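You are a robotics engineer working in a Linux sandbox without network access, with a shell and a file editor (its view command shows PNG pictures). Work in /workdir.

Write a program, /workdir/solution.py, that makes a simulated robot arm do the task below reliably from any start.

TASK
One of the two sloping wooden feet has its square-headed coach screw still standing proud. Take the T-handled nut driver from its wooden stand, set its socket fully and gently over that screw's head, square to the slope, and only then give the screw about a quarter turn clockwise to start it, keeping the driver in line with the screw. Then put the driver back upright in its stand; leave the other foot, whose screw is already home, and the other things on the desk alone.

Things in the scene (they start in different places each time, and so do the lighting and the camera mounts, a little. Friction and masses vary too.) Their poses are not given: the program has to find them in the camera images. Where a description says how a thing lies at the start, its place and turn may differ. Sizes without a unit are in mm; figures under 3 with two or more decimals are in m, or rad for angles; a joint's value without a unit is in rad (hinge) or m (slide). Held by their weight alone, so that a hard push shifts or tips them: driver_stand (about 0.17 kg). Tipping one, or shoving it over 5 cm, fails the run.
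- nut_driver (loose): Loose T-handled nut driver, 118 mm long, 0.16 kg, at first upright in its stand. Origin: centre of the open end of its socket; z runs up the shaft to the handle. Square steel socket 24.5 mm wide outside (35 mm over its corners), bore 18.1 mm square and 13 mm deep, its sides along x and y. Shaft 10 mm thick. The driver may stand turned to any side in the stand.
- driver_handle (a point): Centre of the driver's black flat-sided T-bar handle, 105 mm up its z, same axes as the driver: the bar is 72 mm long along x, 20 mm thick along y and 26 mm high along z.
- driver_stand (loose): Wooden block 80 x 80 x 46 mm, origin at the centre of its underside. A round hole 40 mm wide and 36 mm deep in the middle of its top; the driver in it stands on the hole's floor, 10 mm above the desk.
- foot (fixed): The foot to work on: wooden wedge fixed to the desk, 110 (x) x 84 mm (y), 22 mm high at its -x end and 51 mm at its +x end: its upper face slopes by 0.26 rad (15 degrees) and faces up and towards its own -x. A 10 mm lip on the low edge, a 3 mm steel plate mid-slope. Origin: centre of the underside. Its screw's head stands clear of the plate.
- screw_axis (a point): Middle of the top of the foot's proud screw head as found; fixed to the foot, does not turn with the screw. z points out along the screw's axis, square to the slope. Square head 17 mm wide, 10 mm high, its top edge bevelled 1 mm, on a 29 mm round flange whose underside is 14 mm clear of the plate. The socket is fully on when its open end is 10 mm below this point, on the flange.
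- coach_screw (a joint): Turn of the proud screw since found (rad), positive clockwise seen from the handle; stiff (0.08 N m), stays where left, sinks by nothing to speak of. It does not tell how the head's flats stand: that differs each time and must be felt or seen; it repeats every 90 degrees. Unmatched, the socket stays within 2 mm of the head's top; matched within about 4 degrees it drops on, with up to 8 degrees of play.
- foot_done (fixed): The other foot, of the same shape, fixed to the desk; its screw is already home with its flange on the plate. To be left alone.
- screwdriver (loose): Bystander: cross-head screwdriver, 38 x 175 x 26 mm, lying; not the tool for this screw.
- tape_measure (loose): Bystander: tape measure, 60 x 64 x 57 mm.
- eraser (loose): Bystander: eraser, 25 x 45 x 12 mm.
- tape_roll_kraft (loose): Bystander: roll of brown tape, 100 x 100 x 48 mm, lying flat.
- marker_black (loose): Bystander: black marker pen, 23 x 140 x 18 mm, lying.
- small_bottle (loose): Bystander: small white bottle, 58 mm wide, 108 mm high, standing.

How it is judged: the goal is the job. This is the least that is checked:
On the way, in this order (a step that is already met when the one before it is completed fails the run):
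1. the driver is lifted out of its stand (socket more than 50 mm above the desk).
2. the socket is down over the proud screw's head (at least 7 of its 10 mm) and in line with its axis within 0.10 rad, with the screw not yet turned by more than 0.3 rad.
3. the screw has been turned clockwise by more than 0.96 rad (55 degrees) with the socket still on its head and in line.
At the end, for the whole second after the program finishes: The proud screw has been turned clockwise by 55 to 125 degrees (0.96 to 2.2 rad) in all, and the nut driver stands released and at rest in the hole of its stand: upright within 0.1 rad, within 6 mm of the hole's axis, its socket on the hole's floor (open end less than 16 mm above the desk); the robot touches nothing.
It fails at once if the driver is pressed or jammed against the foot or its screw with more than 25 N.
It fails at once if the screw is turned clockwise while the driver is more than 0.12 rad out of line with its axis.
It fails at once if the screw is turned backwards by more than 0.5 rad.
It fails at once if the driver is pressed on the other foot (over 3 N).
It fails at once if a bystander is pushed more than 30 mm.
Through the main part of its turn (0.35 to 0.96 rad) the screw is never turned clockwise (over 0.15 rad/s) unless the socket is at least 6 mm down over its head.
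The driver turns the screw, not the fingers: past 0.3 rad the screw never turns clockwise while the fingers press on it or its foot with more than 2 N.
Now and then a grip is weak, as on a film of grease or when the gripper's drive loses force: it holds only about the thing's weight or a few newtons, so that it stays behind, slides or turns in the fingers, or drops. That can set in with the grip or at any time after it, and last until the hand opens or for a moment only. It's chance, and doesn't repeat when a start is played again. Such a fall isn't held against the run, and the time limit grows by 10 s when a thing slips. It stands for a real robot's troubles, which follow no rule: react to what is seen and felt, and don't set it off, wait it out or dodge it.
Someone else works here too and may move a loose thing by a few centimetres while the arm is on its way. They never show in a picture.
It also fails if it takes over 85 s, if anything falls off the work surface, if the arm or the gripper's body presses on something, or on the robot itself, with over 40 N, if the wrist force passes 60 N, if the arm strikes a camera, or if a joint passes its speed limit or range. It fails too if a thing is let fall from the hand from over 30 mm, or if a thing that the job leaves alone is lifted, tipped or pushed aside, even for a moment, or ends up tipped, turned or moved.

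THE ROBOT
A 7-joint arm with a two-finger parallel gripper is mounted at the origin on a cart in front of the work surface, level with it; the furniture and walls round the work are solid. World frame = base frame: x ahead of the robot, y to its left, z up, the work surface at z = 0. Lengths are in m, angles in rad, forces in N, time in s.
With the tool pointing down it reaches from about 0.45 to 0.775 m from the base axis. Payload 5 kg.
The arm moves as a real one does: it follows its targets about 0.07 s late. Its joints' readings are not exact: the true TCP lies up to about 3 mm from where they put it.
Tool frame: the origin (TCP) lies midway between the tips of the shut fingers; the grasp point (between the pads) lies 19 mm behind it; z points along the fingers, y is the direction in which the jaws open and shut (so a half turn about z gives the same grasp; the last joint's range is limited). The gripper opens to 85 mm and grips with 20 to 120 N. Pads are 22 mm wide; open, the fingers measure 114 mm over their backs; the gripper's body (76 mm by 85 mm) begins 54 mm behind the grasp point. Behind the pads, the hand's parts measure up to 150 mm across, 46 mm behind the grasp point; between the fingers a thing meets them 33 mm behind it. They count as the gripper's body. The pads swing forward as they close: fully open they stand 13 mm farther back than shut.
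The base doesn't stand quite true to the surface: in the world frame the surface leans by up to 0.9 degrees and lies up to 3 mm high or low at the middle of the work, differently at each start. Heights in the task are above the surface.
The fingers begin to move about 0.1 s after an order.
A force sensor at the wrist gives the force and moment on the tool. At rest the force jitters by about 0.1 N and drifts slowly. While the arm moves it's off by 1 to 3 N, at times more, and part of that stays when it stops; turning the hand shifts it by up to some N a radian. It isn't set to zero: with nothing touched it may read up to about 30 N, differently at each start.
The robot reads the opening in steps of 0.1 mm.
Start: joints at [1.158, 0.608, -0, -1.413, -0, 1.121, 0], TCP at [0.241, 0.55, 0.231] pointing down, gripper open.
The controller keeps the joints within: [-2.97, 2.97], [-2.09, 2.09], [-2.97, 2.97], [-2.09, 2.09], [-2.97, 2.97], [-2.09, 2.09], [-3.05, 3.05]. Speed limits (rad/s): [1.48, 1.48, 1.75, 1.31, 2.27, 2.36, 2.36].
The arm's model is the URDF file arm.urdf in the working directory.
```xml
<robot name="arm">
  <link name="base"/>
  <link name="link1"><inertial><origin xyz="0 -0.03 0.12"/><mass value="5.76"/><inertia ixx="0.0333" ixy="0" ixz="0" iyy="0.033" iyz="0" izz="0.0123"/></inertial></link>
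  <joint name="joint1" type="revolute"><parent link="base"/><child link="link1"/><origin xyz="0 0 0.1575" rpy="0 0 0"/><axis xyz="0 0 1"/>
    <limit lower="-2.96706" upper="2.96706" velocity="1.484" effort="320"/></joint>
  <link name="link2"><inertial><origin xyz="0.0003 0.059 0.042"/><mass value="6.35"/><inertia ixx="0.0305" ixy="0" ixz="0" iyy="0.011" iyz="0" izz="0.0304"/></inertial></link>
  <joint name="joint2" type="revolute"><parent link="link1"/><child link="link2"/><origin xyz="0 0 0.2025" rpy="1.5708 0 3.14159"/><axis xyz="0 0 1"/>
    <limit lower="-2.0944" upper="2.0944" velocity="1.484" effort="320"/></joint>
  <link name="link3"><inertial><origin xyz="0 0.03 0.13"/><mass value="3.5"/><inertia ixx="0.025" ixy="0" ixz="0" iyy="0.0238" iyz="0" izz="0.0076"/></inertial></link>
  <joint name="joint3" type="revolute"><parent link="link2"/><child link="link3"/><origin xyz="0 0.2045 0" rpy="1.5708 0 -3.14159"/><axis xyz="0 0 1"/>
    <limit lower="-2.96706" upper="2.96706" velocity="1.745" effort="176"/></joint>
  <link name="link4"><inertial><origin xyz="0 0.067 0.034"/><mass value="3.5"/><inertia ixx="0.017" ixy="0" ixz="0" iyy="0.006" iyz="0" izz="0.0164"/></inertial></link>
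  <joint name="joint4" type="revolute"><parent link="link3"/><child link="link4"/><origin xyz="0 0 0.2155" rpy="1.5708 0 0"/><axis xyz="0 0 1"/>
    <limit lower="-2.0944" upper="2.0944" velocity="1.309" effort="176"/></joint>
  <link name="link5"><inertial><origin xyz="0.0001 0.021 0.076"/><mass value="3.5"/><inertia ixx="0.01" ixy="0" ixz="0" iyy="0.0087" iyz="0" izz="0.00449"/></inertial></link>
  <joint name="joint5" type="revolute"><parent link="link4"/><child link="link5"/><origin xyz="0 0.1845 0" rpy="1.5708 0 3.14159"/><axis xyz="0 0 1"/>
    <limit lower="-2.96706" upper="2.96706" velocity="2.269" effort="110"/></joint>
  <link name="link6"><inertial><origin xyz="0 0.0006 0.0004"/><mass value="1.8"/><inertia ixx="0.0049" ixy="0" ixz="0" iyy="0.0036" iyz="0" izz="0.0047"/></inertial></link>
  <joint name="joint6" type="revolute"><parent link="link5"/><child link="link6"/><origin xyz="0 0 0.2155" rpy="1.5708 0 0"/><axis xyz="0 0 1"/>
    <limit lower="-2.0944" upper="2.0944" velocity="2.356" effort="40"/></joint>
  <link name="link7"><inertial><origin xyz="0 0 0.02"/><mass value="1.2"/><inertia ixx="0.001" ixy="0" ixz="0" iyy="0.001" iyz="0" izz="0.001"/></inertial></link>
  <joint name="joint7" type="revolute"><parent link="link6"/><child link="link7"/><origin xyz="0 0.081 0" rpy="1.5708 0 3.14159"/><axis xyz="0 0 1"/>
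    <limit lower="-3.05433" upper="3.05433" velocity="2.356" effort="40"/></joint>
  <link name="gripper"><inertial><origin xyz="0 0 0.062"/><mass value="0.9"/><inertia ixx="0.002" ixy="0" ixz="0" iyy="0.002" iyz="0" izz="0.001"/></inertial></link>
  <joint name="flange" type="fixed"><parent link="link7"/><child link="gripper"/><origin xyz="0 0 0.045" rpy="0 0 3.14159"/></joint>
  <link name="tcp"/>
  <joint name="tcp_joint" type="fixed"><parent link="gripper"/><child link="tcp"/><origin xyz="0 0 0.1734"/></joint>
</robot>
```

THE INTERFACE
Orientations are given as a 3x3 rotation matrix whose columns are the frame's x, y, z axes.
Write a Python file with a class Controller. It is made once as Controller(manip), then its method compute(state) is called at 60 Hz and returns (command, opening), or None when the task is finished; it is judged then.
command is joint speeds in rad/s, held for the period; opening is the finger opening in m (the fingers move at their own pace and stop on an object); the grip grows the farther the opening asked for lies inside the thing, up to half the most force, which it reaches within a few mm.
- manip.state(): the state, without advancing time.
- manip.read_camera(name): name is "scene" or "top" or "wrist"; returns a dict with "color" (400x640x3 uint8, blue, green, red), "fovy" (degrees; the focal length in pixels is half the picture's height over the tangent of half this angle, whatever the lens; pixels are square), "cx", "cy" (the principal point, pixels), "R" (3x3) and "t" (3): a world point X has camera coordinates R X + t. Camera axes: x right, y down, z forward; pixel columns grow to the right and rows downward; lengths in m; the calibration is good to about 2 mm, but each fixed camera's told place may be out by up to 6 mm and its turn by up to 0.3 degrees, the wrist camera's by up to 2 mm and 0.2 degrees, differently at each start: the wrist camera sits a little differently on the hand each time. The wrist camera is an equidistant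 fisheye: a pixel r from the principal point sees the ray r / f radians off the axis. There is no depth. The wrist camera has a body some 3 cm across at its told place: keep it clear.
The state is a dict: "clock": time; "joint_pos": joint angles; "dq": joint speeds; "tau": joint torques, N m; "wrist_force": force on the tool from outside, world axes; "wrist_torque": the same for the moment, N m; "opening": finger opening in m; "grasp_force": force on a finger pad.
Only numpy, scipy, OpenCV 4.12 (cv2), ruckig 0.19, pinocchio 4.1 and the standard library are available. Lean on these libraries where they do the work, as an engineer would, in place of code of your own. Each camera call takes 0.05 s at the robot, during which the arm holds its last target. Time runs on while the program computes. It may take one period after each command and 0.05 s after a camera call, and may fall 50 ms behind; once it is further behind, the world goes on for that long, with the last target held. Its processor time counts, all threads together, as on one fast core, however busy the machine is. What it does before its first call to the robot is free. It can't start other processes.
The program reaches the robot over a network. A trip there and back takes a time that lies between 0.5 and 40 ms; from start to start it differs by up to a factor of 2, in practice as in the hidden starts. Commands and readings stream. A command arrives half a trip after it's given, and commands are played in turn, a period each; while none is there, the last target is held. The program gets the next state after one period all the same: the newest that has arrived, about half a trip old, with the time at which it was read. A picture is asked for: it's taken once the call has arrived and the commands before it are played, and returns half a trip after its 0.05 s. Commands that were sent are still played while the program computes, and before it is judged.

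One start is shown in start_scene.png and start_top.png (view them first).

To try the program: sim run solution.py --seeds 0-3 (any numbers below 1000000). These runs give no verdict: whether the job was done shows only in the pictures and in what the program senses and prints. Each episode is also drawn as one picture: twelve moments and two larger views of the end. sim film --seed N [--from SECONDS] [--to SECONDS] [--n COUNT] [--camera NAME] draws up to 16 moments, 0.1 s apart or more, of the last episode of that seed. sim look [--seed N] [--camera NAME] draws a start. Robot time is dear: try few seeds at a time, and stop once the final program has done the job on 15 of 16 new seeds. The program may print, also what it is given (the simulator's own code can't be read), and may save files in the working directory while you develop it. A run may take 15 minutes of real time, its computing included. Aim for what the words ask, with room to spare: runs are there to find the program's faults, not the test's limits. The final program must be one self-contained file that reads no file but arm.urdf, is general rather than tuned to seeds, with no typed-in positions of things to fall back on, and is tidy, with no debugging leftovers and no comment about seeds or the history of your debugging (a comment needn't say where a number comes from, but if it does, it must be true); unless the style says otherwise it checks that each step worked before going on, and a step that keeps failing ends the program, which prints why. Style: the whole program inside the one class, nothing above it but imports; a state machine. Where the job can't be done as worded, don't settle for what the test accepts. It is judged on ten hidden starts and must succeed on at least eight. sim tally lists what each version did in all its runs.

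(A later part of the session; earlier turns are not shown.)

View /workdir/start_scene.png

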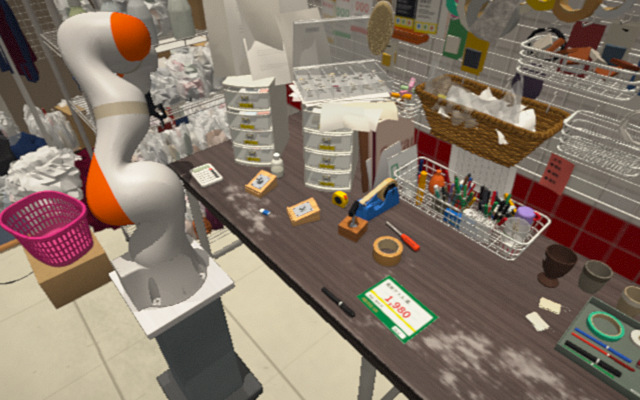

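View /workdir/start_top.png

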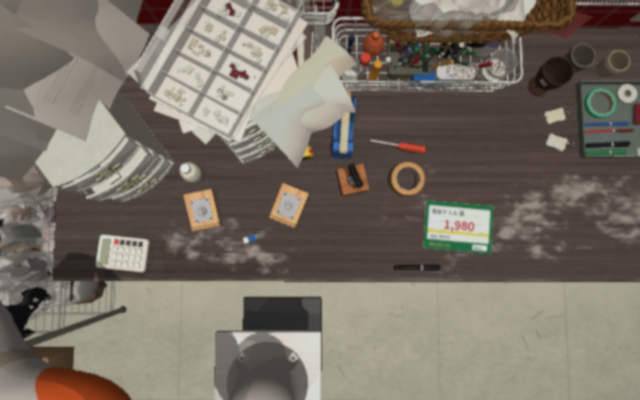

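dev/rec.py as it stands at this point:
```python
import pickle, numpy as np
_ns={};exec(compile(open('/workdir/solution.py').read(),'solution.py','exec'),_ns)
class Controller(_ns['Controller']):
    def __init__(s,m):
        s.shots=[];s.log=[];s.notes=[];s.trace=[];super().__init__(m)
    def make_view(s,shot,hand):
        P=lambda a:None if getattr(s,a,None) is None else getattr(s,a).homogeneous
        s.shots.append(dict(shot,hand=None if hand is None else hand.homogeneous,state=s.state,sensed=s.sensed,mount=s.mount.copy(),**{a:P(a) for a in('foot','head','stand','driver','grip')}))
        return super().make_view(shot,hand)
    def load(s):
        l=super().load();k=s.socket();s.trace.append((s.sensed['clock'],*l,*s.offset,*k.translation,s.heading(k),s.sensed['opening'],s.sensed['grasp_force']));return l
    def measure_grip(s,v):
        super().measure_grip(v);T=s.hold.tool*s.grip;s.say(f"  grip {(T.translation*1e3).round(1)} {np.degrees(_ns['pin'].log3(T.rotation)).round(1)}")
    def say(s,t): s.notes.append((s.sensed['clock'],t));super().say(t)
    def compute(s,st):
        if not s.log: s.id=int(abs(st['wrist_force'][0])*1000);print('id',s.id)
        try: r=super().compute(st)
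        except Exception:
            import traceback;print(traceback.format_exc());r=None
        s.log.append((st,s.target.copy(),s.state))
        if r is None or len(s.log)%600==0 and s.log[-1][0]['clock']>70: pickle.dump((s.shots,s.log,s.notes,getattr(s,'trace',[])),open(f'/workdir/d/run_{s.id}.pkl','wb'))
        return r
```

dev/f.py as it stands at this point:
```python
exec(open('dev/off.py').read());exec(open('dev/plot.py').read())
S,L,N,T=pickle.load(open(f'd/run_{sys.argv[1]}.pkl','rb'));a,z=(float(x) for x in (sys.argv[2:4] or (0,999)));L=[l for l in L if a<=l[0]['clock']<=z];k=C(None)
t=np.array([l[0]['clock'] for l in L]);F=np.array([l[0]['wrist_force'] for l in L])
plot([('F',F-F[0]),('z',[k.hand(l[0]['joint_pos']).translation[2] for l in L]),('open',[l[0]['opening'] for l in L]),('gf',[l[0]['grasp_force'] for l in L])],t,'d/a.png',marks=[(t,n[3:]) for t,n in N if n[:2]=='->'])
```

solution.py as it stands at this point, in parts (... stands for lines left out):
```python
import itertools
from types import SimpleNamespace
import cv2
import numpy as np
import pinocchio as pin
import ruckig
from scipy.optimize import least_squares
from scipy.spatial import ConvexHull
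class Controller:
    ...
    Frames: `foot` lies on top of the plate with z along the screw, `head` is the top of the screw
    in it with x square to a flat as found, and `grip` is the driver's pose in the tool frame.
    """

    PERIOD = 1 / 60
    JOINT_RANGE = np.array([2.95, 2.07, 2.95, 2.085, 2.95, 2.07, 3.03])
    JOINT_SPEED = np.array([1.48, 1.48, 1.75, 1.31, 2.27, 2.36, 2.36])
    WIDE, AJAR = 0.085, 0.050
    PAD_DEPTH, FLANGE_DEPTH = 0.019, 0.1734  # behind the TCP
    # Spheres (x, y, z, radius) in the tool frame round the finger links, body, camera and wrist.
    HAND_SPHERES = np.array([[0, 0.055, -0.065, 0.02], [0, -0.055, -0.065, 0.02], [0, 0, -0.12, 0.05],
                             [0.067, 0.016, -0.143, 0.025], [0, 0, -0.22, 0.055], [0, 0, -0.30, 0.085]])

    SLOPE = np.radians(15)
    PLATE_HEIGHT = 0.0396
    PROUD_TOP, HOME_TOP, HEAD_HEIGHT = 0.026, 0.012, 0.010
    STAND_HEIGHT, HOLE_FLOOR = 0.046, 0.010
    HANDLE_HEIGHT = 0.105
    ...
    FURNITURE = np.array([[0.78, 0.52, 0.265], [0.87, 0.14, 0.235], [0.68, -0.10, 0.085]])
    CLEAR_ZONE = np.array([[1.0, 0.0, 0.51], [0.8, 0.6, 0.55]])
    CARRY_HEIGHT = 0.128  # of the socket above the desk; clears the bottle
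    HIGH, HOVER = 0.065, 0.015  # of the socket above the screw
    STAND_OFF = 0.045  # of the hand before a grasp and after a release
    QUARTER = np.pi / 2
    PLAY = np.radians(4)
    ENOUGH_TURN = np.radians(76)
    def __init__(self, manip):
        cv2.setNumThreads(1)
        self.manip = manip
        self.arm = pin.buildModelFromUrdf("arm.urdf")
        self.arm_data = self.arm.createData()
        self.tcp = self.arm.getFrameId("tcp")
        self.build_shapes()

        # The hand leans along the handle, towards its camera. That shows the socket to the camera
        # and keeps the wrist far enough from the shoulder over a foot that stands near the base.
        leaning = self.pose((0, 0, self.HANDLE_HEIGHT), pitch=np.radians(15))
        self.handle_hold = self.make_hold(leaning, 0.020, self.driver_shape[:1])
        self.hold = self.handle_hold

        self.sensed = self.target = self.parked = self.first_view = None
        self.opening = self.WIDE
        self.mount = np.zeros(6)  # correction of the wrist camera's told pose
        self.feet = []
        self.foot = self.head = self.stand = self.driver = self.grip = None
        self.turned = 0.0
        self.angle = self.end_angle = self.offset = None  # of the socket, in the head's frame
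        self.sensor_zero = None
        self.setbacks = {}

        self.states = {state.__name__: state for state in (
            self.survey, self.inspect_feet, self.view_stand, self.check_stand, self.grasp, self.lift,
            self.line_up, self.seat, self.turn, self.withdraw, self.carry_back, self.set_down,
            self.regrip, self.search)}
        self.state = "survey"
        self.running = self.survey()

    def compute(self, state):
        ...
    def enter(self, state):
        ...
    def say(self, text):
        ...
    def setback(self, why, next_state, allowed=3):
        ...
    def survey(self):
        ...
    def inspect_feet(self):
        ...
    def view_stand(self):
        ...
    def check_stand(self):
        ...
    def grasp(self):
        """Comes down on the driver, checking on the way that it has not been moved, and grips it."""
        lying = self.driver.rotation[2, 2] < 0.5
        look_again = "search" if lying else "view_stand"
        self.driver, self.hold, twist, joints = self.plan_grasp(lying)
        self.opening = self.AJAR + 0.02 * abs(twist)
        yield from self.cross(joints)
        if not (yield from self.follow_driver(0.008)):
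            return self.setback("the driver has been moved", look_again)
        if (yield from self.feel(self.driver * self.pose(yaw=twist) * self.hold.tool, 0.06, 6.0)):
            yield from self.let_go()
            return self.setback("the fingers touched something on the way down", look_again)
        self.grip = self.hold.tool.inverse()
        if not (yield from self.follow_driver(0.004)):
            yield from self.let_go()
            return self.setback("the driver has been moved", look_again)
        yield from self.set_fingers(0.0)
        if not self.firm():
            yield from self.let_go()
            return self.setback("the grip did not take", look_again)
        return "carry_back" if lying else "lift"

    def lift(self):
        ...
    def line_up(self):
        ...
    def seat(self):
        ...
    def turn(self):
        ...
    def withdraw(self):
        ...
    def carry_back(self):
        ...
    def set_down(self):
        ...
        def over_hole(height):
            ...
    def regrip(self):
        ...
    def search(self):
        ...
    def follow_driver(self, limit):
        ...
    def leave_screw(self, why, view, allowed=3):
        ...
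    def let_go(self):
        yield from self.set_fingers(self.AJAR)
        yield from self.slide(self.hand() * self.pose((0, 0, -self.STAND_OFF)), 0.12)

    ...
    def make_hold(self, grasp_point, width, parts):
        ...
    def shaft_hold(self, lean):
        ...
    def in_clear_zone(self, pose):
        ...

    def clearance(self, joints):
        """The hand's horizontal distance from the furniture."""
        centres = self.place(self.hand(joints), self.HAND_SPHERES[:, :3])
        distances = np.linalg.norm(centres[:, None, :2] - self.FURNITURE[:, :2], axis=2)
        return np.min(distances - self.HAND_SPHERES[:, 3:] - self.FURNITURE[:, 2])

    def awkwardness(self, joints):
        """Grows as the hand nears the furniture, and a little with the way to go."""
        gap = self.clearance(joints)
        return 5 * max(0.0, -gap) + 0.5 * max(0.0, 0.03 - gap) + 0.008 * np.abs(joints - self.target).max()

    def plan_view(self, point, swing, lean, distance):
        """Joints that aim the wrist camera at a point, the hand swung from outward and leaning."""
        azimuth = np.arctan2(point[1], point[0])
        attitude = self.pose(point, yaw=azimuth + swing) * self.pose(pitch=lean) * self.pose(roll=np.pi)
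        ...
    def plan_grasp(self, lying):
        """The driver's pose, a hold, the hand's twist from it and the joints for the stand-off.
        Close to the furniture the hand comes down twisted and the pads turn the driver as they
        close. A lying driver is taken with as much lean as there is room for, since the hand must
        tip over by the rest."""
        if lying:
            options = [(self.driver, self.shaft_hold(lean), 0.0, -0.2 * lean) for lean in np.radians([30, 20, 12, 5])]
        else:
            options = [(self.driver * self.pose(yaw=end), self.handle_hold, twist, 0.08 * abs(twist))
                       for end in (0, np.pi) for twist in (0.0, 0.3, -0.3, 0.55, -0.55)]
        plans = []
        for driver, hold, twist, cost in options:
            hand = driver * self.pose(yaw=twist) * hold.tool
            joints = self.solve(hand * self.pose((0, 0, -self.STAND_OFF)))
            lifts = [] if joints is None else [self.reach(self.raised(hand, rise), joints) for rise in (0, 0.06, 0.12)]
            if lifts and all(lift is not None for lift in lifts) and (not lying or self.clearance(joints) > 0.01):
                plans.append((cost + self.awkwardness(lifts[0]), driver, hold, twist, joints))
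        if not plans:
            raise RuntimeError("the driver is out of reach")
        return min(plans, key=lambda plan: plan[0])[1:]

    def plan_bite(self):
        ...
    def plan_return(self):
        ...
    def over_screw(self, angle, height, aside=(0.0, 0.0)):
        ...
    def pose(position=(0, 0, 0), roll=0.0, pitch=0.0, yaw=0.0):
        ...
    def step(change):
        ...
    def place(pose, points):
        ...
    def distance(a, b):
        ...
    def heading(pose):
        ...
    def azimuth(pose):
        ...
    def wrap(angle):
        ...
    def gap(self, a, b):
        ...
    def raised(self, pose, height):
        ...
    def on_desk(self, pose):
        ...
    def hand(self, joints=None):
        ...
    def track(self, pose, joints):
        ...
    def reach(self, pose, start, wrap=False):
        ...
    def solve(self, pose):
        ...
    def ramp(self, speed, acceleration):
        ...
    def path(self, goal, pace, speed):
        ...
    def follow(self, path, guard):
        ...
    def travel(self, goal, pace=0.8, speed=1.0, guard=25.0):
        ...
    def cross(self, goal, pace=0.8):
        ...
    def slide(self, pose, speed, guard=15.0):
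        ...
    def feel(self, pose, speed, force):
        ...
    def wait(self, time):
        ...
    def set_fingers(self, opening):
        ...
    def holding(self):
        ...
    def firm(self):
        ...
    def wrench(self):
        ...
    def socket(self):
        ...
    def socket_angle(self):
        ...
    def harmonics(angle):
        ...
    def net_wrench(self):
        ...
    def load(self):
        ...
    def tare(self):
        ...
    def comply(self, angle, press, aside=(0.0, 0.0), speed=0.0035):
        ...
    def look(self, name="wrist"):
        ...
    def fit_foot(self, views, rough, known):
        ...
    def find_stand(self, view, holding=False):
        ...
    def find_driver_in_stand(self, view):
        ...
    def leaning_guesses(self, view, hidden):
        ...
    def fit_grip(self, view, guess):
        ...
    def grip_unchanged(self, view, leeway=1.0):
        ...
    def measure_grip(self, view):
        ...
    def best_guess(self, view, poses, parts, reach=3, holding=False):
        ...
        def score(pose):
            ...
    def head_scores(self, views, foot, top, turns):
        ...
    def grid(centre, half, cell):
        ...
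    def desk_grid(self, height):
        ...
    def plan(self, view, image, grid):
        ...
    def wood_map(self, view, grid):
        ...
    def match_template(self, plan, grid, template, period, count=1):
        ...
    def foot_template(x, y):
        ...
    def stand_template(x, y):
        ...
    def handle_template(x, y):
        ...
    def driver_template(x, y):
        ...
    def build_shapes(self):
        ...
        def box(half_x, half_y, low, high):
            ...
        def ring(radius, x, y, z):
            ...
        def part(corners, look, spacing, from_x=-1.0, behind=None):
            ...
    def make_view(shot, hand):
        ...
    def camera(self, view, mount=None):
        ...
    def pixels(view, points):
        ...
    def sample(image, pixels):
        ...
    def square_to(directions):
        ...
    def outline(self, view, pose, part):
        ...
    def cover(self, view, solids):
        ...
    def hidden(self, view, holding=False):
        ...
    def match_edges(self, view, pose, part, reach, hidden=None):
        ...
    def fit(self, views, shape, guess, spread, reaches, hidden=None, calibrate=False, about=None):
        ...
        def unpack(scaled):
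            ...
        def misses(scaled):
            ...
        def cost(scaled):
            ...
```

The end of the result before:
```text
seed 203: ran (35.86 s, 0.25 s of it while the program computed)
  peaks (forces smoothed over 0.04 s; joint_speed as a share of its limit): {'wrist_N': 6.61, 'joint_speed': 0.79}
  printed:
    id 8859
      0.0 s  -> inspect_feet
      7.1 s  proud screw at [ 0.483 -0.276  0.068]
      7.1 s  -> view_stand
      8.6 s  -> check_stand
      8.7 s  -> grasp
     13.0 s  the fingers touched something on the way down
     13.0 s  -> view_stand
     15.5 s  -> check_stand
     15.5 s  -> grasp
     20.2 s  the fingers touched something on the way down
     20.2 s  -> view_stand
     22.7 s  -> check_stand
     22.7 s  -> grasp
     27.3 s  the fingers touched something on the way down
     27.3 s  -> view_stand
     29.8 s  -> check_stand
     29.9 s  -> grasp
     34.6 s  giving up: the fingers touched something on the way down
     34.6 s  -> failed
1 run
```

```bash
cd /workdir && cat > dev/t18.py <<'E'
exec(open('dev/off.py').read())
S,L,N,T=pickle.load(open('d/run_8859.pkl','rb'))
c=[c for c in S if c['state']=='grasp'][0];k,v=restore(c)
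print('stand',k.stand.translation,'driver',k.driver.translation,np.degrees(k.heading(k.driver)))
W0=None
for st,tg,s in L:
    if 11.3<st['clock']<12.6:
        h=k.hand(st['joint_pos']);w=np.r_[st['wrist_force'],st['wrist_torque']]
        if W0 is None:W0=w
        d=w-W0
        if int(st['clock']*60)%3==0 or np.linalg.norm(d[:3])>2: print(round(st['clock'],2),h.translation,d[:3],h.rotation.T@d[:3],h.rotation.T@d[3:],round(k.clearance(st['joint_pos']),3),st['opening'])
print(h.rotation)
for end in (0,np.pi):
  for tw in (0,.3,-.3,.55,-.55,.8,-.8):
    hand=k.driver*k.pose(yaw=end+tw)*k.hold.tool;q=k.solve(hand)
    if q is not None:
        cs=k.place(hand,k.HAND_SPHERES[:,:3]);d=np.linalg.norm(cs[:,None,:2]-k.FURNITURE[:,:2],axis=2)-k.HAND_SPHERES[:,3:]-k.FURNITURE[:,2]
        print(round(end),tw,d.min(1)*1e3,q)
cv2.imwrite('d/a.png',cv2.resize(S[0]['color'][80:330,60:360],None,fx=4,fy=4,interpolation=cv2.INTER_CUBIC))
E
python3 dev/t18.py
```

View /workdir/d/a.png

```text
stand [0.582 0.259 0.001] driver [0.582 0.259 0.011] 128.17658709024417
11.31 [0.576 0.262 0.141] [0. 0. 0.] [0. 0. 0.] [0. 0. 0.] -0.001 0.061046
11.36 [0.576 0.262 0.141] [-0.165 -0.221  0.24 ] [ 0.013 -0.265 -0.252] [ 0.003 -0.     0.004] -0.001 0.061046
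11.41 [0.576 0.262 0.14 ] [-0.024  0.138  0.284] [-0.006  0.122 -0.292] [-0.018  0.003 -0.   ] -0.001 0.061046
11.46 [0.577 0.261 0.138] [0.055 0.111 0.195] [-0.063  0.123 -0.185] [-0.011  0.008  0.001] -0.001 0.061046
11.51 [0.577 0.261 0.135] [-0.123 -0.008 -0.312] [ 0.19  -0.05   0.272] [-0.007  0.009  0.001] -0.002 0.061046
11.56 [0.578 0.261 0.133] [ 0.018  0.138 -0.917] [0.268 0.136 0.877] [-0.004  0.013 -0.012] -0.002 0.061046
11.61 [0.579 0.261 0.13 ] [-0.637 -0.442  0.155] [ 0.389 -0.636 -0.265] [-0.001 -0.005 -0.008] -0.002 0.061046
11.66 [0.579 0.26  0.127] [-0.619  0.03  -0.471] [ 0.693 -0.186  0.301] [-0.005  0.005 -0.004] -0.002 0.061046
11.71 [0.58  0.26  0.124] [-0.232 -0.001 -0.703] [ 0.392 -0.081  0.622] [-0.017  0.014 -0.001] -0.003 0.061046
11.76 [0.581 0.26  0.121] [-0.219  0.523 -0.843] [0.593 0.415 0.713] [-0.009  0.012  0.006] -0.003 0.061046
11.81 [0.581 0.259 0.118] [-0.472 -0.021 -0.053] [ 0.435 -0.184 -0.062] [0.002 0.012 0.004] -0.003 0.061046
11.86 [0.582 0.259 0.115] [-1.848 -1.121  0.651] [ 1.129 -1.693 -0.977] [ 0.138  0.073 -0.028] -0.004 0.061046
11.88 [0.582 0.259 0.114] [-2.261 -1.71   0.907] [ 1.239 -2.389 -1.272] [ 0.186  0.116 -0.05 ] -0.004 0.061046
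11.89 [0.583 0.259 0.113] [-2.874 -2.332  0.857] [ 1.599 -3.186 -1.316] [ 0.282  0.159 -0.064] -0.004 0.061046
11.91 [0.583 0.259 0.112] [-3.44  -3.037  1.049] [ 1.825 -4.043 -1.574] [ 0.353  0.196 -0.071] -0.004 0.061046
11.93 [0.583 0.259 0.111] [-3.898 -3.518  1.168] [ 2.047 -4.653 -1.757] [ 0.454  0.248 -0.087] -0.004 0.061046
11.94 [0.583 0.259 0.11 ] [-4.654 -4.368  1.532] [ 2.353 -5.714 -2.215] [ 0.526  0.29  -0.107] -0.004 0.061046
11.96 [0.583 0.258 0.109] [-5.596 -5.904  2.047] [ 2.558 -7.482 -2.8  ] [ 0.615  0.315 -0.118] -0.004 0.061046
11.97 [0.584 0.258 0.108] [-4.604 -5.063 -0.17 ] [ 2.517 -6.347 -0.493] [ 0.555  0.275 -0.102] -0.004 0.061046
11.99 [0.584 0.258 0.108] [-4.138 -4.763 -1.245] [ 2.475 -5.902  0.632] [ 0.586  0.255 -0.091] -0.004 0.061046
12.01 [0.584 0.258 0.107] [-3.168 -4.065 -2.679] [ 2.203 -4.908  2.189] [ 0.613  0.287 -0.113] -0.004 0.061046
12.03 [0.584 0.258 0.107] [-3.87  -4.009 -2.671] [ 2.855 -5.099  2.007] [ 0.64   0.321 -0.122] -0.004 0.061046
12.04 [0.584 0.258 0.107] [-3.876 -4.205 -2.397] [ 2.723 -5.286  1.759] [ 0.665  0.332 -0.129] -0.004 0.061046
12.06 [0.584 0.258 0.107] [-3.486 -4.193 -1.983] [ 2.266 -5.14   1.452] [ 0.662  0.318 -0.127] -0.004 0.059605000000000005
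12.07 [0.584 0.258 0.107] [-3.497 -3.717 -1.587] [ 2.334 -4.698  1.024] [ 0.6    0.293 -0.102] -0.004 0.057509000000000005
12.09 [0.584 0.258 0.107] [-3.13  -3.283 -0.221] [ 1.793 -4.165 -0.247] [ 0.484  0.248 -0.101] -0.004 0.055151000000000006
12.11 [0.584 0.258 0.107] [-2.626 -2.776 -0.056] [ 1.463 -3.516 -0.331] [ 0.401  0.214 -0.078] -0.004 0.05279300000000001
12.12 [0.584 0.258 0.107] [-2.282 -2.794 -1.186] [ 1.438 -3.411  0.846] [ 0.469  0.219 -0.085] -0.004 0.050828000000000005
12.14 [0.584 0.258 0.107] [-2.518 -3.057 -1.201] [ 1.568 -3.74   0.826] [ 0.511  0.258 -0.078] -0.004 0.050304
12.16 [0.584 0.258 0.107] [-2.727 -3.014 -1.287] [ 1.794 -3.772  0.854] [ 0.519  0.245 -0.092] -0.004 0.050042
12.18 [0.584 0.258 0.107] [-2.719 -3.204 -1.396] [ 1.751 -3.947  0.979] [ 0.527  0.246 -0.084] -0.004 0.050042
12.19 [0.584 0.258 0.107] [-2.916 -3.104 -1.261] [ 1.929 -3.922  0.791] [ 0.506  0.25  -0.088] -0.004 0.050042
12.21 [0.584 0.258 0.107] [-2.838 -3.07  -1.159] [ 1.843 -3.863  0.709] [ 0.516  0.245 -0.093] -0.004 0.050042
12.22 [0.584 0.258 0.107] [-2.817 -2.978 -1.105] [ 1.841 -3.77   0.654] [ 0.508  0.261 -0.102] -0.004 0.050042
12.24 [0.584 0.258 0.107] [-2.78  -3.264 -1.112] [ 1.713 -4.025  0.695] [ 0.525  0.254 -0.092] -0.004 0.050042
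12.26 [0.584 0.258 0.107] [-2.896 -3.161 -1.117] [ 1.854 -3.969  0.663] [ 0.516  0.27  -0.084] -0.004 0.050042
12.28 [0.584 0.258 0.107] [-2.846 -3.127 -1.281] [ 1.863 -3.919  0.83 ] [ 0.522  0.258 -0.091] -0.004 0.050042
12.29 [0.584 0.258 0.107] [-3.023 -3.056 -1.111] [ 2.002 -3.914  0.617] [ 0.506  0.253 -0.084] -0.004 0.050042
12.31 [0.584 0.258 0.107] [-3.005 -3.218 -1.144] [ 1.941 -4.061  0.667] [ 0.523  0.255 -0.087] -0.004 0.050042
12.32 [0.584 0.258 0.107] [-2.925 -3.141 -1.208] [ 1.91  -3.959  0.742] [ 0.523  0.254 -0.088] -0.004 0.050042
12.34 [0.584 0.258 0.107] [-2.892 -3.218 -1.279] [ 1.873 -4.021  0.825] [ 0.513  0.252 -0.084] -0.004 0.050042
12.36 [0.584 0.258 0.107] [-2.936 -3.004 -1.232] [ 1.972 -3.835  0.75 ] [ 0.496  0.257 -0.091] -0.004 0.050042
12.38 [0.584 0.258 0.107] [-2.661 -3.006 -1.32 ] [ 1.746 -3.741  0.901] [ 0.482  0.245 -0.082] -0.004 0.050042
12.39 [0.584 0.258 0.107] [-2.709 -3.02  -1.688] [ 1.88  -3.771  1.247] [ 0.462  0.24  -0.086] -0.004 0.050042
12.41 [0.584 0.258 0.107] [-2.421 -2.436 -1.717] [ 1.823 -3.123  1.292] [ 0.417  0.213 -0.082] -0.004 0.050042
12.43 [0.584 0.258 0.107] [-1.731 -2.051 -1.757] [ 1.337 -2.523  1.462] [ 0.344  0.169 -0.068] -0.004 0.050042
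12.44 [0.584 0.258 0.108] [-1.06  -1.671 -1.765] [ 0.858 -1.933  1.598] [ 0.267  0.14  -0.036] -0.004 0.050042
12.46 [0.584 0.258 0.108] [ 0.112 -1.194 -1.679] [-0.066 -1.08   1.757] [ 0.197  0.098 -0.029] -0.004 0.050042
12.51 [0.583 0.259 0.111] [ 1.426 -0.097 -1.778] [-0.861  0.406  2.072] [-0.004  0.008 -0.005] -0.004 0.050042
12.53 [0.583 0.259 0.112] [ 0.659  0.064 -2.146] [-0.018  0.29   2.227] [-0.001  0.019 -0.002] -0.004 0.050042
12.56 [0.582 0.259 0.115] [ 0.591  0.128 -1.735] [-0.041  0.327  1.808] [-0.008  0.019 -0.014] -0.003 0.050042
[[-0.906  0.347  0.244]
 [ 0.335  0.938 -0.091]
 [-0.26  -0.001 -0.966]]
0 0 [-13.979  93.296   6.614  10.943  -1.929 -33.261] [ 0.532  0.843  0.    -1.412 -0.34   0.88  -1.488]
0 0.3 [-11.804  83.637  14.424  40.255  13.598 -11.668] [ 0.522  0.805  0.    -1.488 -0.345  0.764 -1.774]
0 -0.3 [-10.127  84.763  -0.776 -17.237 -16.985 -54.616] [ 0.532  0.884  0.    -1.328 -0.31   0.995 -1.227]
0 0.55 [-5.597 71.07  20.745 63.667 25.91   5.196] [ 0.506  0.778  0.    -1.542 -0.321  0.674 -2.045]
0 -0.55 [ -2.703  74.956  -6.097 -37.49  -28.077 -70.67 ] [ 0.524  0.919  0.    -1.258 -0.272  1.086 -1.021]
0 0.8 [ 3.958 57.393 26.497 84.929 36.939 20.135] [ 0.482  0.757  0.    -1.584 -0.259  0.597 -2.355]
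0 -0.8 [  7.69   63.152 -10.251 -52.482 -36.9   -83.668] [ 0.51   0.952  0.    -1.192 -0.228  1.167 -0.819]
3 0 [ 77.466  -6.811   4.052 -17.154 -22.558 -69.269] [ 0.312  0.912  0.    -1.274  0.28   1.066  1.067]
3 0.3 [ 61.495 -13.078   1.059 -36.815 -29.04  -79.006] [ 0.328  0.951  0.    -1.193  0.228  1.165  0.824]
3 -0.3 [ 91.378   4.435   9.179   9.074 -11.654 -53.194] [ 0.305  0.87   0.    -1.358  0.321  0.955  1.318]
3 0.55 [ 47.483 -13.815   0.445 -45.439 -30.379 -81.034] [ 0.346  0.98   0.    -1.135  0.177  1.234  0.624]
3 -0.55 [ 90.241   3.245  14.688  33.24   -0.195 -36.649] [ 0.307  0.835  0.    -1.427  0.342  0.858  1.54 ]
3 0.8 [ 33.731 -10.367  -0.528 -45.447 -27.854 -77.209] [ 0.367  1.003  0.    -1.088  0.122  1.286  0.424]
3 -0.8 [ 82.11    0.346  20.906  57.595  12.458 -18.728] [ 0.316  0.804  0.    -1.49   0.344  0.762  1.781]
```

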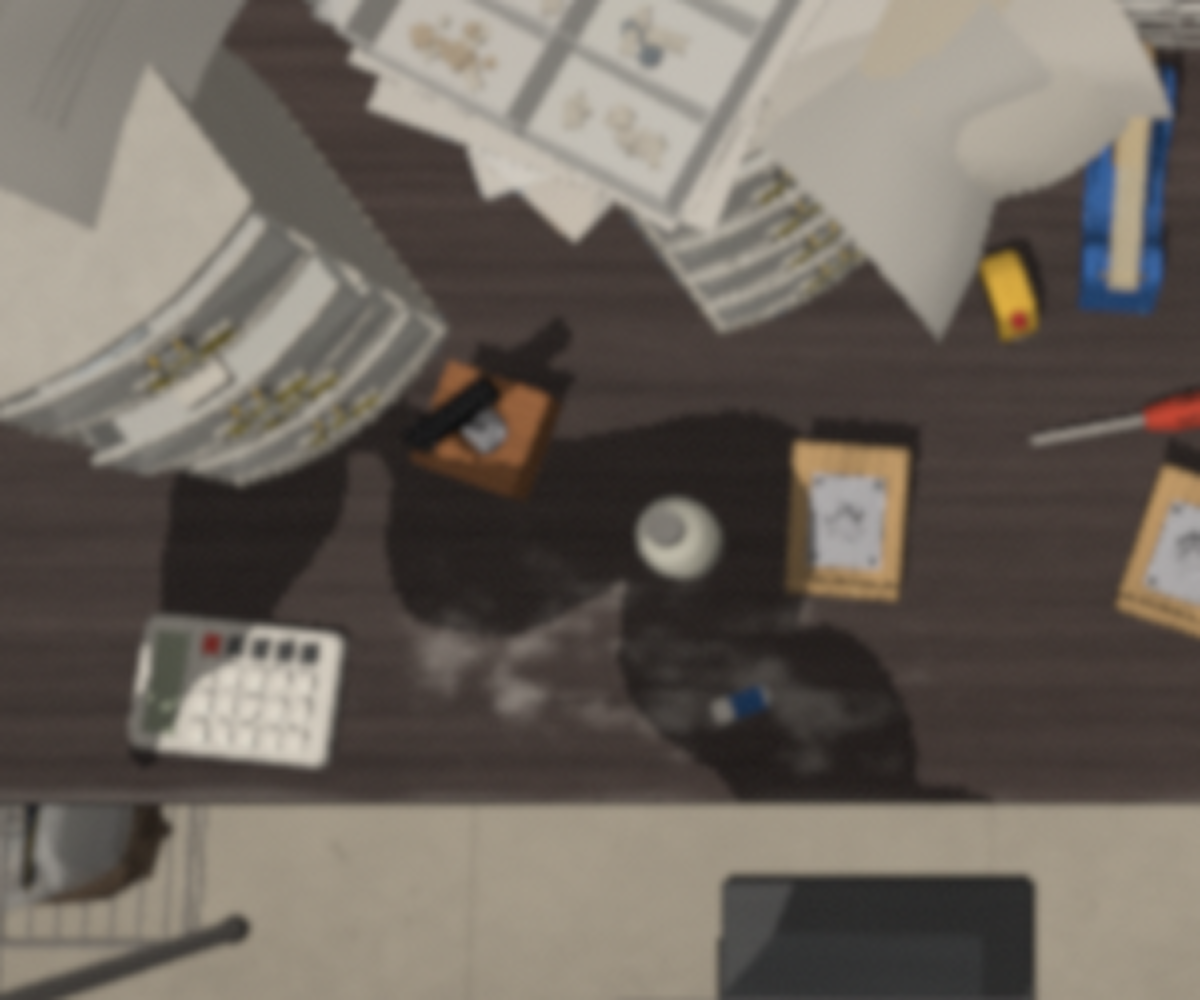

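```bash
cd /workdir && python3 - <<'E'
s=open('solution.py').read()
def r(a,b):
    global s
    assert s.count(a)==1,a
    s=s.replace(a,b)
r('''        self.opening = self.AJAR + 0.02 * abs(twist)
''','''        span = (self.hold.width + self.PAD_WIDTH * abs(np.sin(twist))) / np.cos(twist)
        self.opening = np.clip(span + 0.025, self.AJAR, self.WIDE)
''')
r('''    WIDE, AJAR = 0.085, 0.050
''','''    WIDE, AJAR, PAD_WIDTH = 0.085, 0.050, 0.022
''')
r('''for twist in (0.0, 0.3, -0.3, 0.55, -0.55)]''','''for twist in (0.0, 0.3, -0.3, 0.55, -0.55, 0.8, -0.8, 0.95, -0.95)]''')
r('''            yield from self.let_go()
            return self.setback("the fingers touched''','''            self.berth += 0.008
            yield from self.let_go()
            return self.setback("the fingers touched''')
r('''        self.setbacks = {}
''','''        self.berth = 0.0  # extra room left to the furniture once the hand has touched something
        self.setbacks = {}
''')
r('''- self.FURNITURE[:, 2])
''','''- self.FURNITURE[:, 2]) - self.berth
''')
r('''        yield from self.set_fingers(self.AJAR)
''','''        yield from self.set_fingers(max(self.opening, self.AJAR))
''')
open('solution.py','w').write(s)
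E
cat > dev/t19.py <<'E'
exec(open('dev/off.py').read())
k=C(None);P=k.pose;k.target=np.array([.4,.5,0,-1.7,0,.9,.3])
import time
for p in((.582,.259),(.56,.29),(.59,.265),(.60,.25),(.57,.26),(.53,.33),(.55,.25)):
  row=[]
  for h in range(90,180,10):
    k.driver=P((*p,.01),yaw=np.radians(h));t=time.time()
    d,hold,tw,q=k.plan_grasp(False);t=time.time()-t
    row.append(f"{tw:5.2f}/{1e3*k.clearance(k.track(d*P(yaw=tw)*hold.tool,q)):3.0f}")
  print(p,round(1e3*(np.hypot(p[0]-.78,p[1]-.52)-.265)),*row,round(t,3))
E
python3 dev/t19.py; awk 'length>120{print FNR": "length}' solution.py; cat dev/f_aim.py
```

```text
(0.582, 0.259) 63 -0.55/  5 -0.55/ -1 -0.80/  3 -0.95/  2  0.80/  6  0.55/  2  0.30/ -1  0.30/  7  0.00/  1 0.008
(0.56, 0.29) 53  0.00/ -1 -0.30/  8 -0.55/ 14 -0.55/  1 -0.80/  7  0.55/ -2  0.55/  7  0.30/  3  0.00/ -3 0.009
(0.59, 0.265) 53 -0.55/ -1 -0.80/  1 -0.95/  1 -0.95/ -4  0.95/  3  0.80/  4  0.55/  0  0.30/ -3  0.30/  5 0.009
(0.6, 0.25) 59 -0.95/ -1 -0.95/ -8  0.95/ -8  0.95/ -1  0.80/ -0  0.55/ -3  0.55/  4  0.30/  1  0.00/ -4 0.009
(0.57, 0.26) 69 -0.30/  5 -0.55/ 11 -0.55/ -2  0.55/ -2  0.30/ -4  0.30/  1  0.00/ -3  0.00/  3  0.00/  9 0.009
(0.53, 0.33) 49 -0.30/ 11 -0.30/  2 -0.55/  6 -0.55/ -3 -0.80/  1  0.55/  2  0.30/ -2  0.30/  7  0.00/  0 0.009
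(0.55, 0.25) 90  0.00/  2 -0.30/ 11 -0.30/ -1  0.30/  9  0.00/  0  0.00/ 13  0.00/ 19  0.00/ 24  0.00/ 31 0.01
WHEN,DELAY,LAST,OPEN,AIM='seat',0,0,0,(.0013,-.0009,.10)
exec(open('/workdir/dev/rec.py').read())
Rec=Controller
class Controller(Rec):
    t0=None;spent=False
    def enter(s,st):
        if s.t0 is not None and st!=WHEN and s.state==WHEN and not s.fired: s.t0=None
        super().enter(st)
        if st==WHEN and s.t0 is None:
            s.t0=s.sensed['clock'];s.fired=False
            if AIM: s.foot=s.foot*s.pose((AIM[0],AIM[1],0));s.head=s.head*s.pose(yaw=AIM[2]);s.fired=True
    def compute(s,st):
        r=super().compute(st)
        if r is None or s.t0 is None or AIM or s.spent: return r
        t=st['clock']-s.t0
        if t>DELAY:
            if not s.fired: s.fired=True;s.say('FAULT')
            if t>DELAY+LAST or r[1]>0.03: s.spent=True;return r
            return r[0],OPEN
        return r
```

```bash
cd /workdir && python3 - <<'E'
s=open('solution.py').read()
def r(a,b):
    global s
    assert s.count(a)==1,a
    s=s.replace(a,b)
r('''    def awkwardness(self, joints):
        """Grows as the hand nears the furniture, and a little with the way to go."""
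        gap = self.clearance(joints)
''','''    def awkwardness(self, joints, margin=0.0):
        """Grows as the hand nears the furniture, and a little with the way to go."""
        gap = self.clearance(joints) - margin
''')
r("self.awkwardness(lifts[0]), driver","self.awkwardness(lifts[0], 0.005), driver")
open('solution.py','w').write(s)
E
python3 dev/t19.py
cat > dev/f_wide.py <<'E'
exec(open('/workdir/dev/rec.py').read())
Rec=Controller
class Controller(Rec):
    def plan_grasp(s,lying):
        s.berth=0.012;r=super().plan_grasp(lying);s.berth=0.0;s.say(f'twist {r[2]}');return r
    def enter(s,st):
        super().enter('done' if st=='line_up' else st)
E
sim run dev/rec.py --seeds 203 2>&1 | cut -c1-200;sim run dev/f_wide.py --seeds 203 2>&1 | cut -c1-200
```

```text
(0.582, 0.259) 63 -0.55/  5 -0.80/  7 -0.80/  3  0.95/  5  0.80/  6  0.55/  2  0.55/ 10  0.30/  7  0.00/  1 0.015
(0.56, 0.29) 53 -0.30/ 21 -0.30/  8 -0.55/ 14 -0.80/ 19 -0.80/  7  0.80/ 11  0.55/  7  0.30/  3  0.30/ 12 0.013
(0.59, 0.265) 53 -0.80/  7 -0.95/  6 -0.95/  1 -0.95/ -4  0.95/  3  0.80/  4  0.80/ 13  0.55/  9  0.30/  5 0.013
(0.6, 0.25) 59 -0.95/ -1 -0.95/ -8  0.95/ -8  0.95/ -1  0.95/  7  0.80/  8  0.55/  4  0.55/ 13  0.30/  9 0.014
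(0.57, 0.26) 69 -0.30/  5 -0.55/ 11 -0.80/ 15  0.80/  6  0.55/  3  0.55/ 10  0.30/  7  0.00/  3  0.00/  9 0.009
(0.53, 0.33) 49 -0.30/ 11 -0.30/  2 -0.55/  6 -0.80/ 10  0.80/  6  0.80/ 15  0.55/ 11  0.30/  7  0.30/ 17 0.009
(0.55, 0.25) 90  0.00/  2 -0.30/ 11 -0.55/ 17  0.30/  9  0.30/ 17  0.00/ 13  0.00/ 19  0.00/ 24  0.00/ 31 0.009
seed 203: ran (45.77 s, 0.41 s of it while the program computed)
  peaks (forces smoothed over 0.04 s; joint_speed as a share of its limit): {'wrist_N': 4.3, 'joint_speed': 0.79}
  printed:
    id 8859
      0.0 s  -> inspect_feet
      7.3 s  proud screw at [ 0.483 -0.276  0.068]
      7.3 s  -> view_stand
      8.7 s  -> check_stand
      8.9 s  -> grasp
     13.2 s  -> lift
     14.8 s    grip [-0.4 -0.1 -1. ] [ 0.1  0.2 -0. ]
     14.8 s  -> line_up
     22.8 s  -> seat
     27.2 s  socket on, 10.5 mm deep
     27.2 s  -> turn
     31.0 s  turned 90 degrees against 0.08 N m
     31.0 s  -> withdraw
     32.9 s  -> carry_back
     36.6 s    grip [-0.5 -0.1 -1.2] [ 0.1  0.2 -0. ]
     36.6 s  -> set_down
     44.2 s  -> check_stand
     44.3 s  screw turned by 90 degrees, driver upright in its stand
     44.3 s  -> done
seed 203 drawn, picture: /workdir/pics/film_126_203.png
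1 run
seed 203: ran (16.37 s, 0.17 s of it while the program computed)
  peaks (forces smoothed over 0.04 s; joint_speed as a share of its limit): {'wrist_N': 3.9, 'joint_speed': 0.79}
  printed:
    id 8859
      0.0 s  -> inspect_feet
      7.2 s  proud screw at [ 0.483 -0.276  0.068]
      7.2 s  -> view_stand
      8.7 s  -> check_stand
      8.8 s  -> grasp
      8.8 s  twist 0.95
     13.5 s  -> lift
     15.0 s    grip [-1.1 -0.  -0.6] [ 0.1  0.1 -0. ]
     15.0 s  -> done
seed 203 drawn, picture: /workdir/pics/film_127_203.png
1 run
```

```bash
cd /workdir && awk 'length>120{print FNR": "length}' solution.py; md5sum solution.py; sim run solution.py --seeds 208-215 2>&1 | grep -v 'printed\|drawn\|-> [a-ce-z]' | cut -c1-200
```

```text
c0349b7a2f65fcc7766c078d9b26e9d1  solution.py
seed 208: ran (46.24 s, 0.49 s of it while the program computed)
  peaks (forces smoothed over 0.04 s; joint_speed as a share of its limit): {'wrist_N': 5.3, 'joint_speed': 0.79}
      5.8 s  proud screw at [ 0.519 -0.284  0.067]
     14.0 s  the driver slipped as it was lifted
     29.0 s  socket on, 9.6 mm deep
     32.9 s  turned 90 degrees against 0.09 N m
     44.8 s  screw turned by 90 degrees, driver upright in its stand
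     44.8 s  -> done
seed 209: ran (40.98 s, 0.49 s of it while the program computed)
  peaks (forces smoothed over 0.04 s; joint_speed as a share of its limit): {'wrist_N': 5.19, 'joint_speed': 0.79}
      4.7 s  proud screw at [ 0.472 -0.045  0.068]
     23.7 s  socket on, 10.7 mm deep
     27.5 s  turned 90 degrees against 0.09 N m
     39.5 s  screw turned by 90 degrees, driver upright in its stand
     39.5 s  -> done
seed 210: ran (42.52 s, 0.35 s of it while the program computed)
  peaks (forces smoothed over 0.04 s; joint_speed as a share of its limit): {'wrist_N': 4.79, 'joint_speed': 0.79}
      5.8 s  proud screw at [ 0.465 -0.298  0.067]
     24.6 s  socket on, 10.6 mm deep
     28.5 s  turned 90 degrees against 0.07 N m
     41.1 s  screw turned by 90 degrees, driver upright in its stand
     41.1 s  -> done
seed 211: ran (41.19 s, 0.62 s of it while the program computed)
  peaks (forces smoothed over 0.04 s; joint_speed as a share of its limit): {'wrist_N': 4.17, 'joint_speed': 0.79}
      4.2 s  proud screw at [0.491 0.211 0.068]
     23.3 s  socket on, 10.5 mm deep
     27.2 s  turned 90 degrees against 0.09 N m
     39.7 s  screw turned by 90 degrees, driver upright in its stand
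     39.7 s  -> done
seed 212: ran (43.47 s, 0.68 s of it while the program computed)
  peaks (forces smoothed over 0.04 s; joint_speed as a share of its limit): {'wrist_N': 4.65, 'joint_speed': 0.78}
      5.8 s  proud screw at [ 0.473 -0.325  0.07 ]
     25.1 s  socket on, 10.4 mm deep
     29.0 s  turned 90 degrees against 0.09 N m
     41.9 s  screw turned by 90 degrees, driver upright in its stand
     41.9 s  -> done
seed 213: ran (41.24 s, 0.72 s of it while the program computed)
  peaks (forces smoothed over 0.04 s; joint_speed as a share of its limit): {'wrist_N': 4.86, 'joint_speed': 0.76}
      5.3 s  proud screw at [ 0.479 -0.067  0.067]
     23.8 s  socket on, 10.9 mm deep
     27.6 s  turned 90 degrees against 0.09 N m
     39.6 s  screw turned by 90 degrees, driver upright in its stand
     39.6 s  -> done
seed 214: ran (40.09 s, 0.44 s of it while the program computed)
  peaks (forces smoothed over 0.04 s; joint_speed as a share of its limit): {'wrist_N': 5.09, 'joint_speed': 0.78}
      4.6 s  proud screw at [ 0.492 -0.033  0.068]
     22.6 s  socket on, 9.2 mm deep
     26.5 s  turned 90 degrees against 0.10 N m
     38.7 s  screw turned by 90 degrees, driver upright in its stand
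     38.7 s  -> done
seed 215: ran (40.85 s, 0.68 s of it while the program computed)
  peaks (forces smoothed over 0.04 s; joint_speed as a share of its limit): {'wrist_N': 4.2, 'joint_speed': 0.79}
      4.2 s  proud screw at [0.52  0.19  0.064]
     23.1 s  socket on, 12.2 mm deep
     26.9 s  turned 90 degrees against 0.10 N m
     39.4 s  screw turned by 90 degrees, driver upright in its stand
     39.4 s  -> done
8 run
```

```bash
cd /workdir && sim run solution.py --seeds 216-223 2>&1 | grep -v 'printed\|drawn\|-> [a-ce-z]' | cut -c1-200; sim tally | tail -30
```

```text
seed 216: ran (39.28 s, 0.42 s of it while the program computed)
  peaks (forces smoothed over 0.04 s; joint_speed as a share of its limit): {'wrist_N': 6.91, 'joint_speed': 0.78}
      5.7 s  proud screw at [ 0.504 -0.273  0.069]
     22.6 s  socket on, 10.5 mm deep
     26.5 s  turned 90 degrees against 0.09 N m
     37.9 s  screw turned by 90 degrees, driver upright in its stand
     37.9 s  -> done
seed 217: ran (38.61 s, 0.3 s of it while the program computed)
  peaks (forces smoothed over 0.04 s; joint_speed as a share of its limit): {'wrist_N': 5.48, 'joint_speed': 0.79}
      4.1 s  proud screw at [0.516 0.233 0.064]
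     21.4 s  socket on, 10.9 mm deep
     25.3 s  turned 90 degrees against 0.07 N m
     37.2 s  screw turned by 90 degrees, driver upright in its stand
     37.2 s  -> done
seed 218: ran (43.16 s, 0.32 s of it while the program computed)
  peaks (forces smoothed over 0.04 s; joint_speed as a share of its limit): {'wrist_N': 4.8, 'joint_speed': 0.78}
      5.8 s  proud screw at [ 0.474 -0.316  0.068]
     25.1 s  socket on, 10.9 mm deep
     28.9 s  turned 90 degrees against 0.07 N m
     41.7 s  screw turned by 90 degrees, driver upright in its stand
     41.7 s  -> done
seed 219: ran (38.11 s, 0.42 s of it while the program computed)
  peaks (forces smoothed over 0.04 s; joint_speed as a share of its limit): {'wrist_N': 5.25, 'joint_speed': 0.78}
      4.2 s  proud screw at [0.507 0.203 0.067]
     21.8 s  socket on, 10.7 mm deep
     25.6 s  turned 90 degrees against 0.06 N m
     36.6 s  screw turned by 90 degrees, driver upright in its stand
     36.6 s  -> done
seed 220: ran (41.72 s, 0.15 s of it while the program computed)
  peaks (forces smoothed over 0.04 s; joint_speed as a share of its limit): {'wrist_N': 6.06, 'joint_speed': 0.79}
      6.9 s  proud screw at [ 0.484 -0.29   0.062]
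     24.8 s  socket on, 10.5 mm deep
     28.7 s  turned 90 degrees against 0.10 N m
     40.3 s  screw turned by 90 degrees, driver upright in its stand
     40.3 s  -> done
seed 221: ran (42.53 s, 0.38 s of it while the program computed)
  peaks (forces smoothed over 0.04 s; joint_speed as a share of its limit): {'wrist_N': 6.27, 'joint_speed': 0.8}
      4.2 s  proud screw at [0.492 0.205 0.061]
     24.1 s  socket on, 10.0 mm deep
     27.9 s  turned 90 degrees against 0.08 N m
     41.1 s  screw turned by 90 degrees, driver upright in its stand
     41.1 s  -> done
seed 222: ran (42.57 s, 0.42 s of it while the program computed)
  peaks (forces smoothed over 0.04 s; joint_speed as a share of its limit): {'wrist_N': 4.07, 'joint_speed': 0.79}
      5.9 s  proud screw at [ 0.518 -0.329  0.069]
     25.0 s  socket on, 9.7 mm deep
     28.8 s  turned 90 degrees against 0.09 N m
     41.1 s  screw turned by 90 degrees, driver upright in its stand
     41.1 s  -> done
seed 223: ran (39.77 s, 0.27 s of it while the program computed)
  peaks (forces smoothed over 0.04 s; joint_speed as a share of its limit): {'wrist_N': 5.63, 'joint_speed': 0.79}
      5.7 s  proud screw at [ 0.478 -0.316  0.065]
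     23.1 s  socket on, 11.2 mm deep
     26.9 s  turned 90 degrees against 0.08 N m
     38.4 s  screw turned by 90 degrees, driver upright in its stand
     38.4 s  -> done
8 run
versions 1-4: 35 runs
version 5, dev/rec.py: 14 runs, on seeds 3,5,14-17,110,121,133,144-145,203; peak wrist force 16 N, highest fall 0 mm, largest shift of a thing to be left alone 0 mm
version 6, dev/f_aim.py: 2 runs, on seeds 4,14; peak wrist force 42 N, highest fall 0 mm, largest shift of a thing to be left alone 0 mm
version 7, dev/f_turn.py: 2 runs, on seeds 4; peak wrist force 7 N, highest fall 0 mm, largest shift of a thing to be left alone 0 mm
version 8, dev/f_stay.py: 1 runs, on seeds 7; peak wrist force 5 N, highest fall 0 mm, largest shift of a thing to be left alone 0 mm
version 9, dev/f_drop.py: 6 runs, on seeds 2,6,8-9,13; peak wrist force 8 N, highest fall 851 mm, largest shift of a thing to be left alone 9 mm
version 10, dev/cap3.py: 48 runs, on seeds 100-147; peak wrist force 0 N, highest fall 0 mm, largest shift of a thing to be left alone 0 mm
version 11, dev/f_slide.py: 2 runs, on seeds 6,13; peak wrist force 6 N, highest fall 1 mm, largest shift of a thing to be left alone 0 mm
version 12, dev/f_pull.py: 1 runs, on seeds 8; peak wrist force 5 N, highest fall 0 mm, largest shift of a thing to be left alone 0 mm
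version 13, dev/f_drop2.py: 3 runs, on seeds 16-17; peak wrist force 6 N, highest fall 83 mm, largest shift of a thing to be left alone 33 mm
version 14, solution.py: 12 runs, on seeds 4,14,133,144,200-207; peak wrist force 8 N, highest fall 0 mm, largest shift of a thing to be left alone 0 mm
version 15, dev/f_wide.py: 1 runs, on seeds 203; peak wrist force 4 N, highest fall 0 mm, largest shift of a thing to be left alone 0 mm
version 16, solution.py as it stands: 16 runs, on seeds 208-223; peak wrist force 7 N, highest fall 0 mm, largest shift of a thing to be left alone 0 mm
```

```bash
cd /workdir && sim film --seed 215 --from 19 --to 30 --n 12 --camera wrist; cp $(ls -t pics/part_*215.png|head -1) d/a.png; cp $(ls -t pics/film_*_208.png|head -1) d/b.png; md5sum solution.py; grep -n -i 'seed\|debug\|pickle\|open(' solution.py
```

View /workdir/d/a.png

View /workdir/d/b.png

```text
picture: /workdir/pics/part_3_215.png
c0349b7a2f65fcc7766c078d9b26e9d1  solution.py
```

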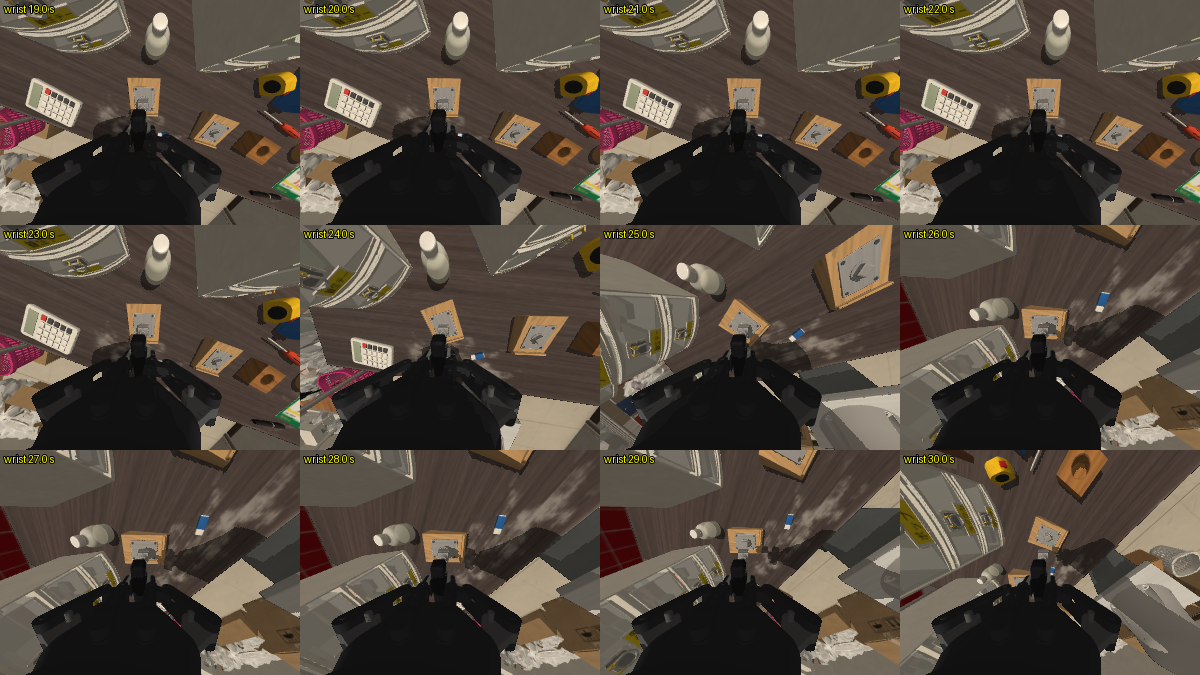

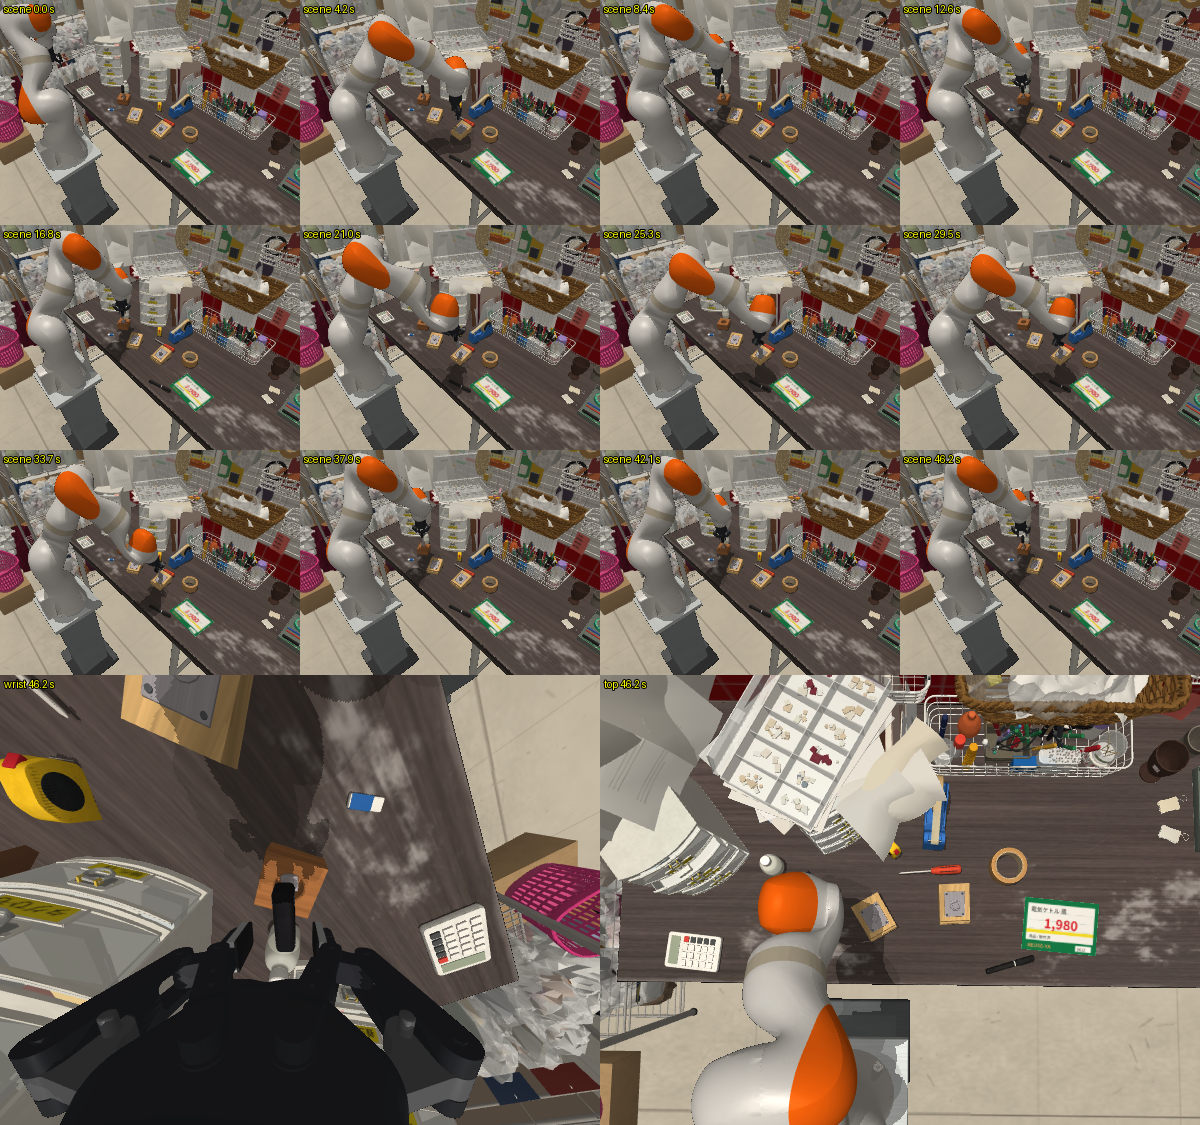

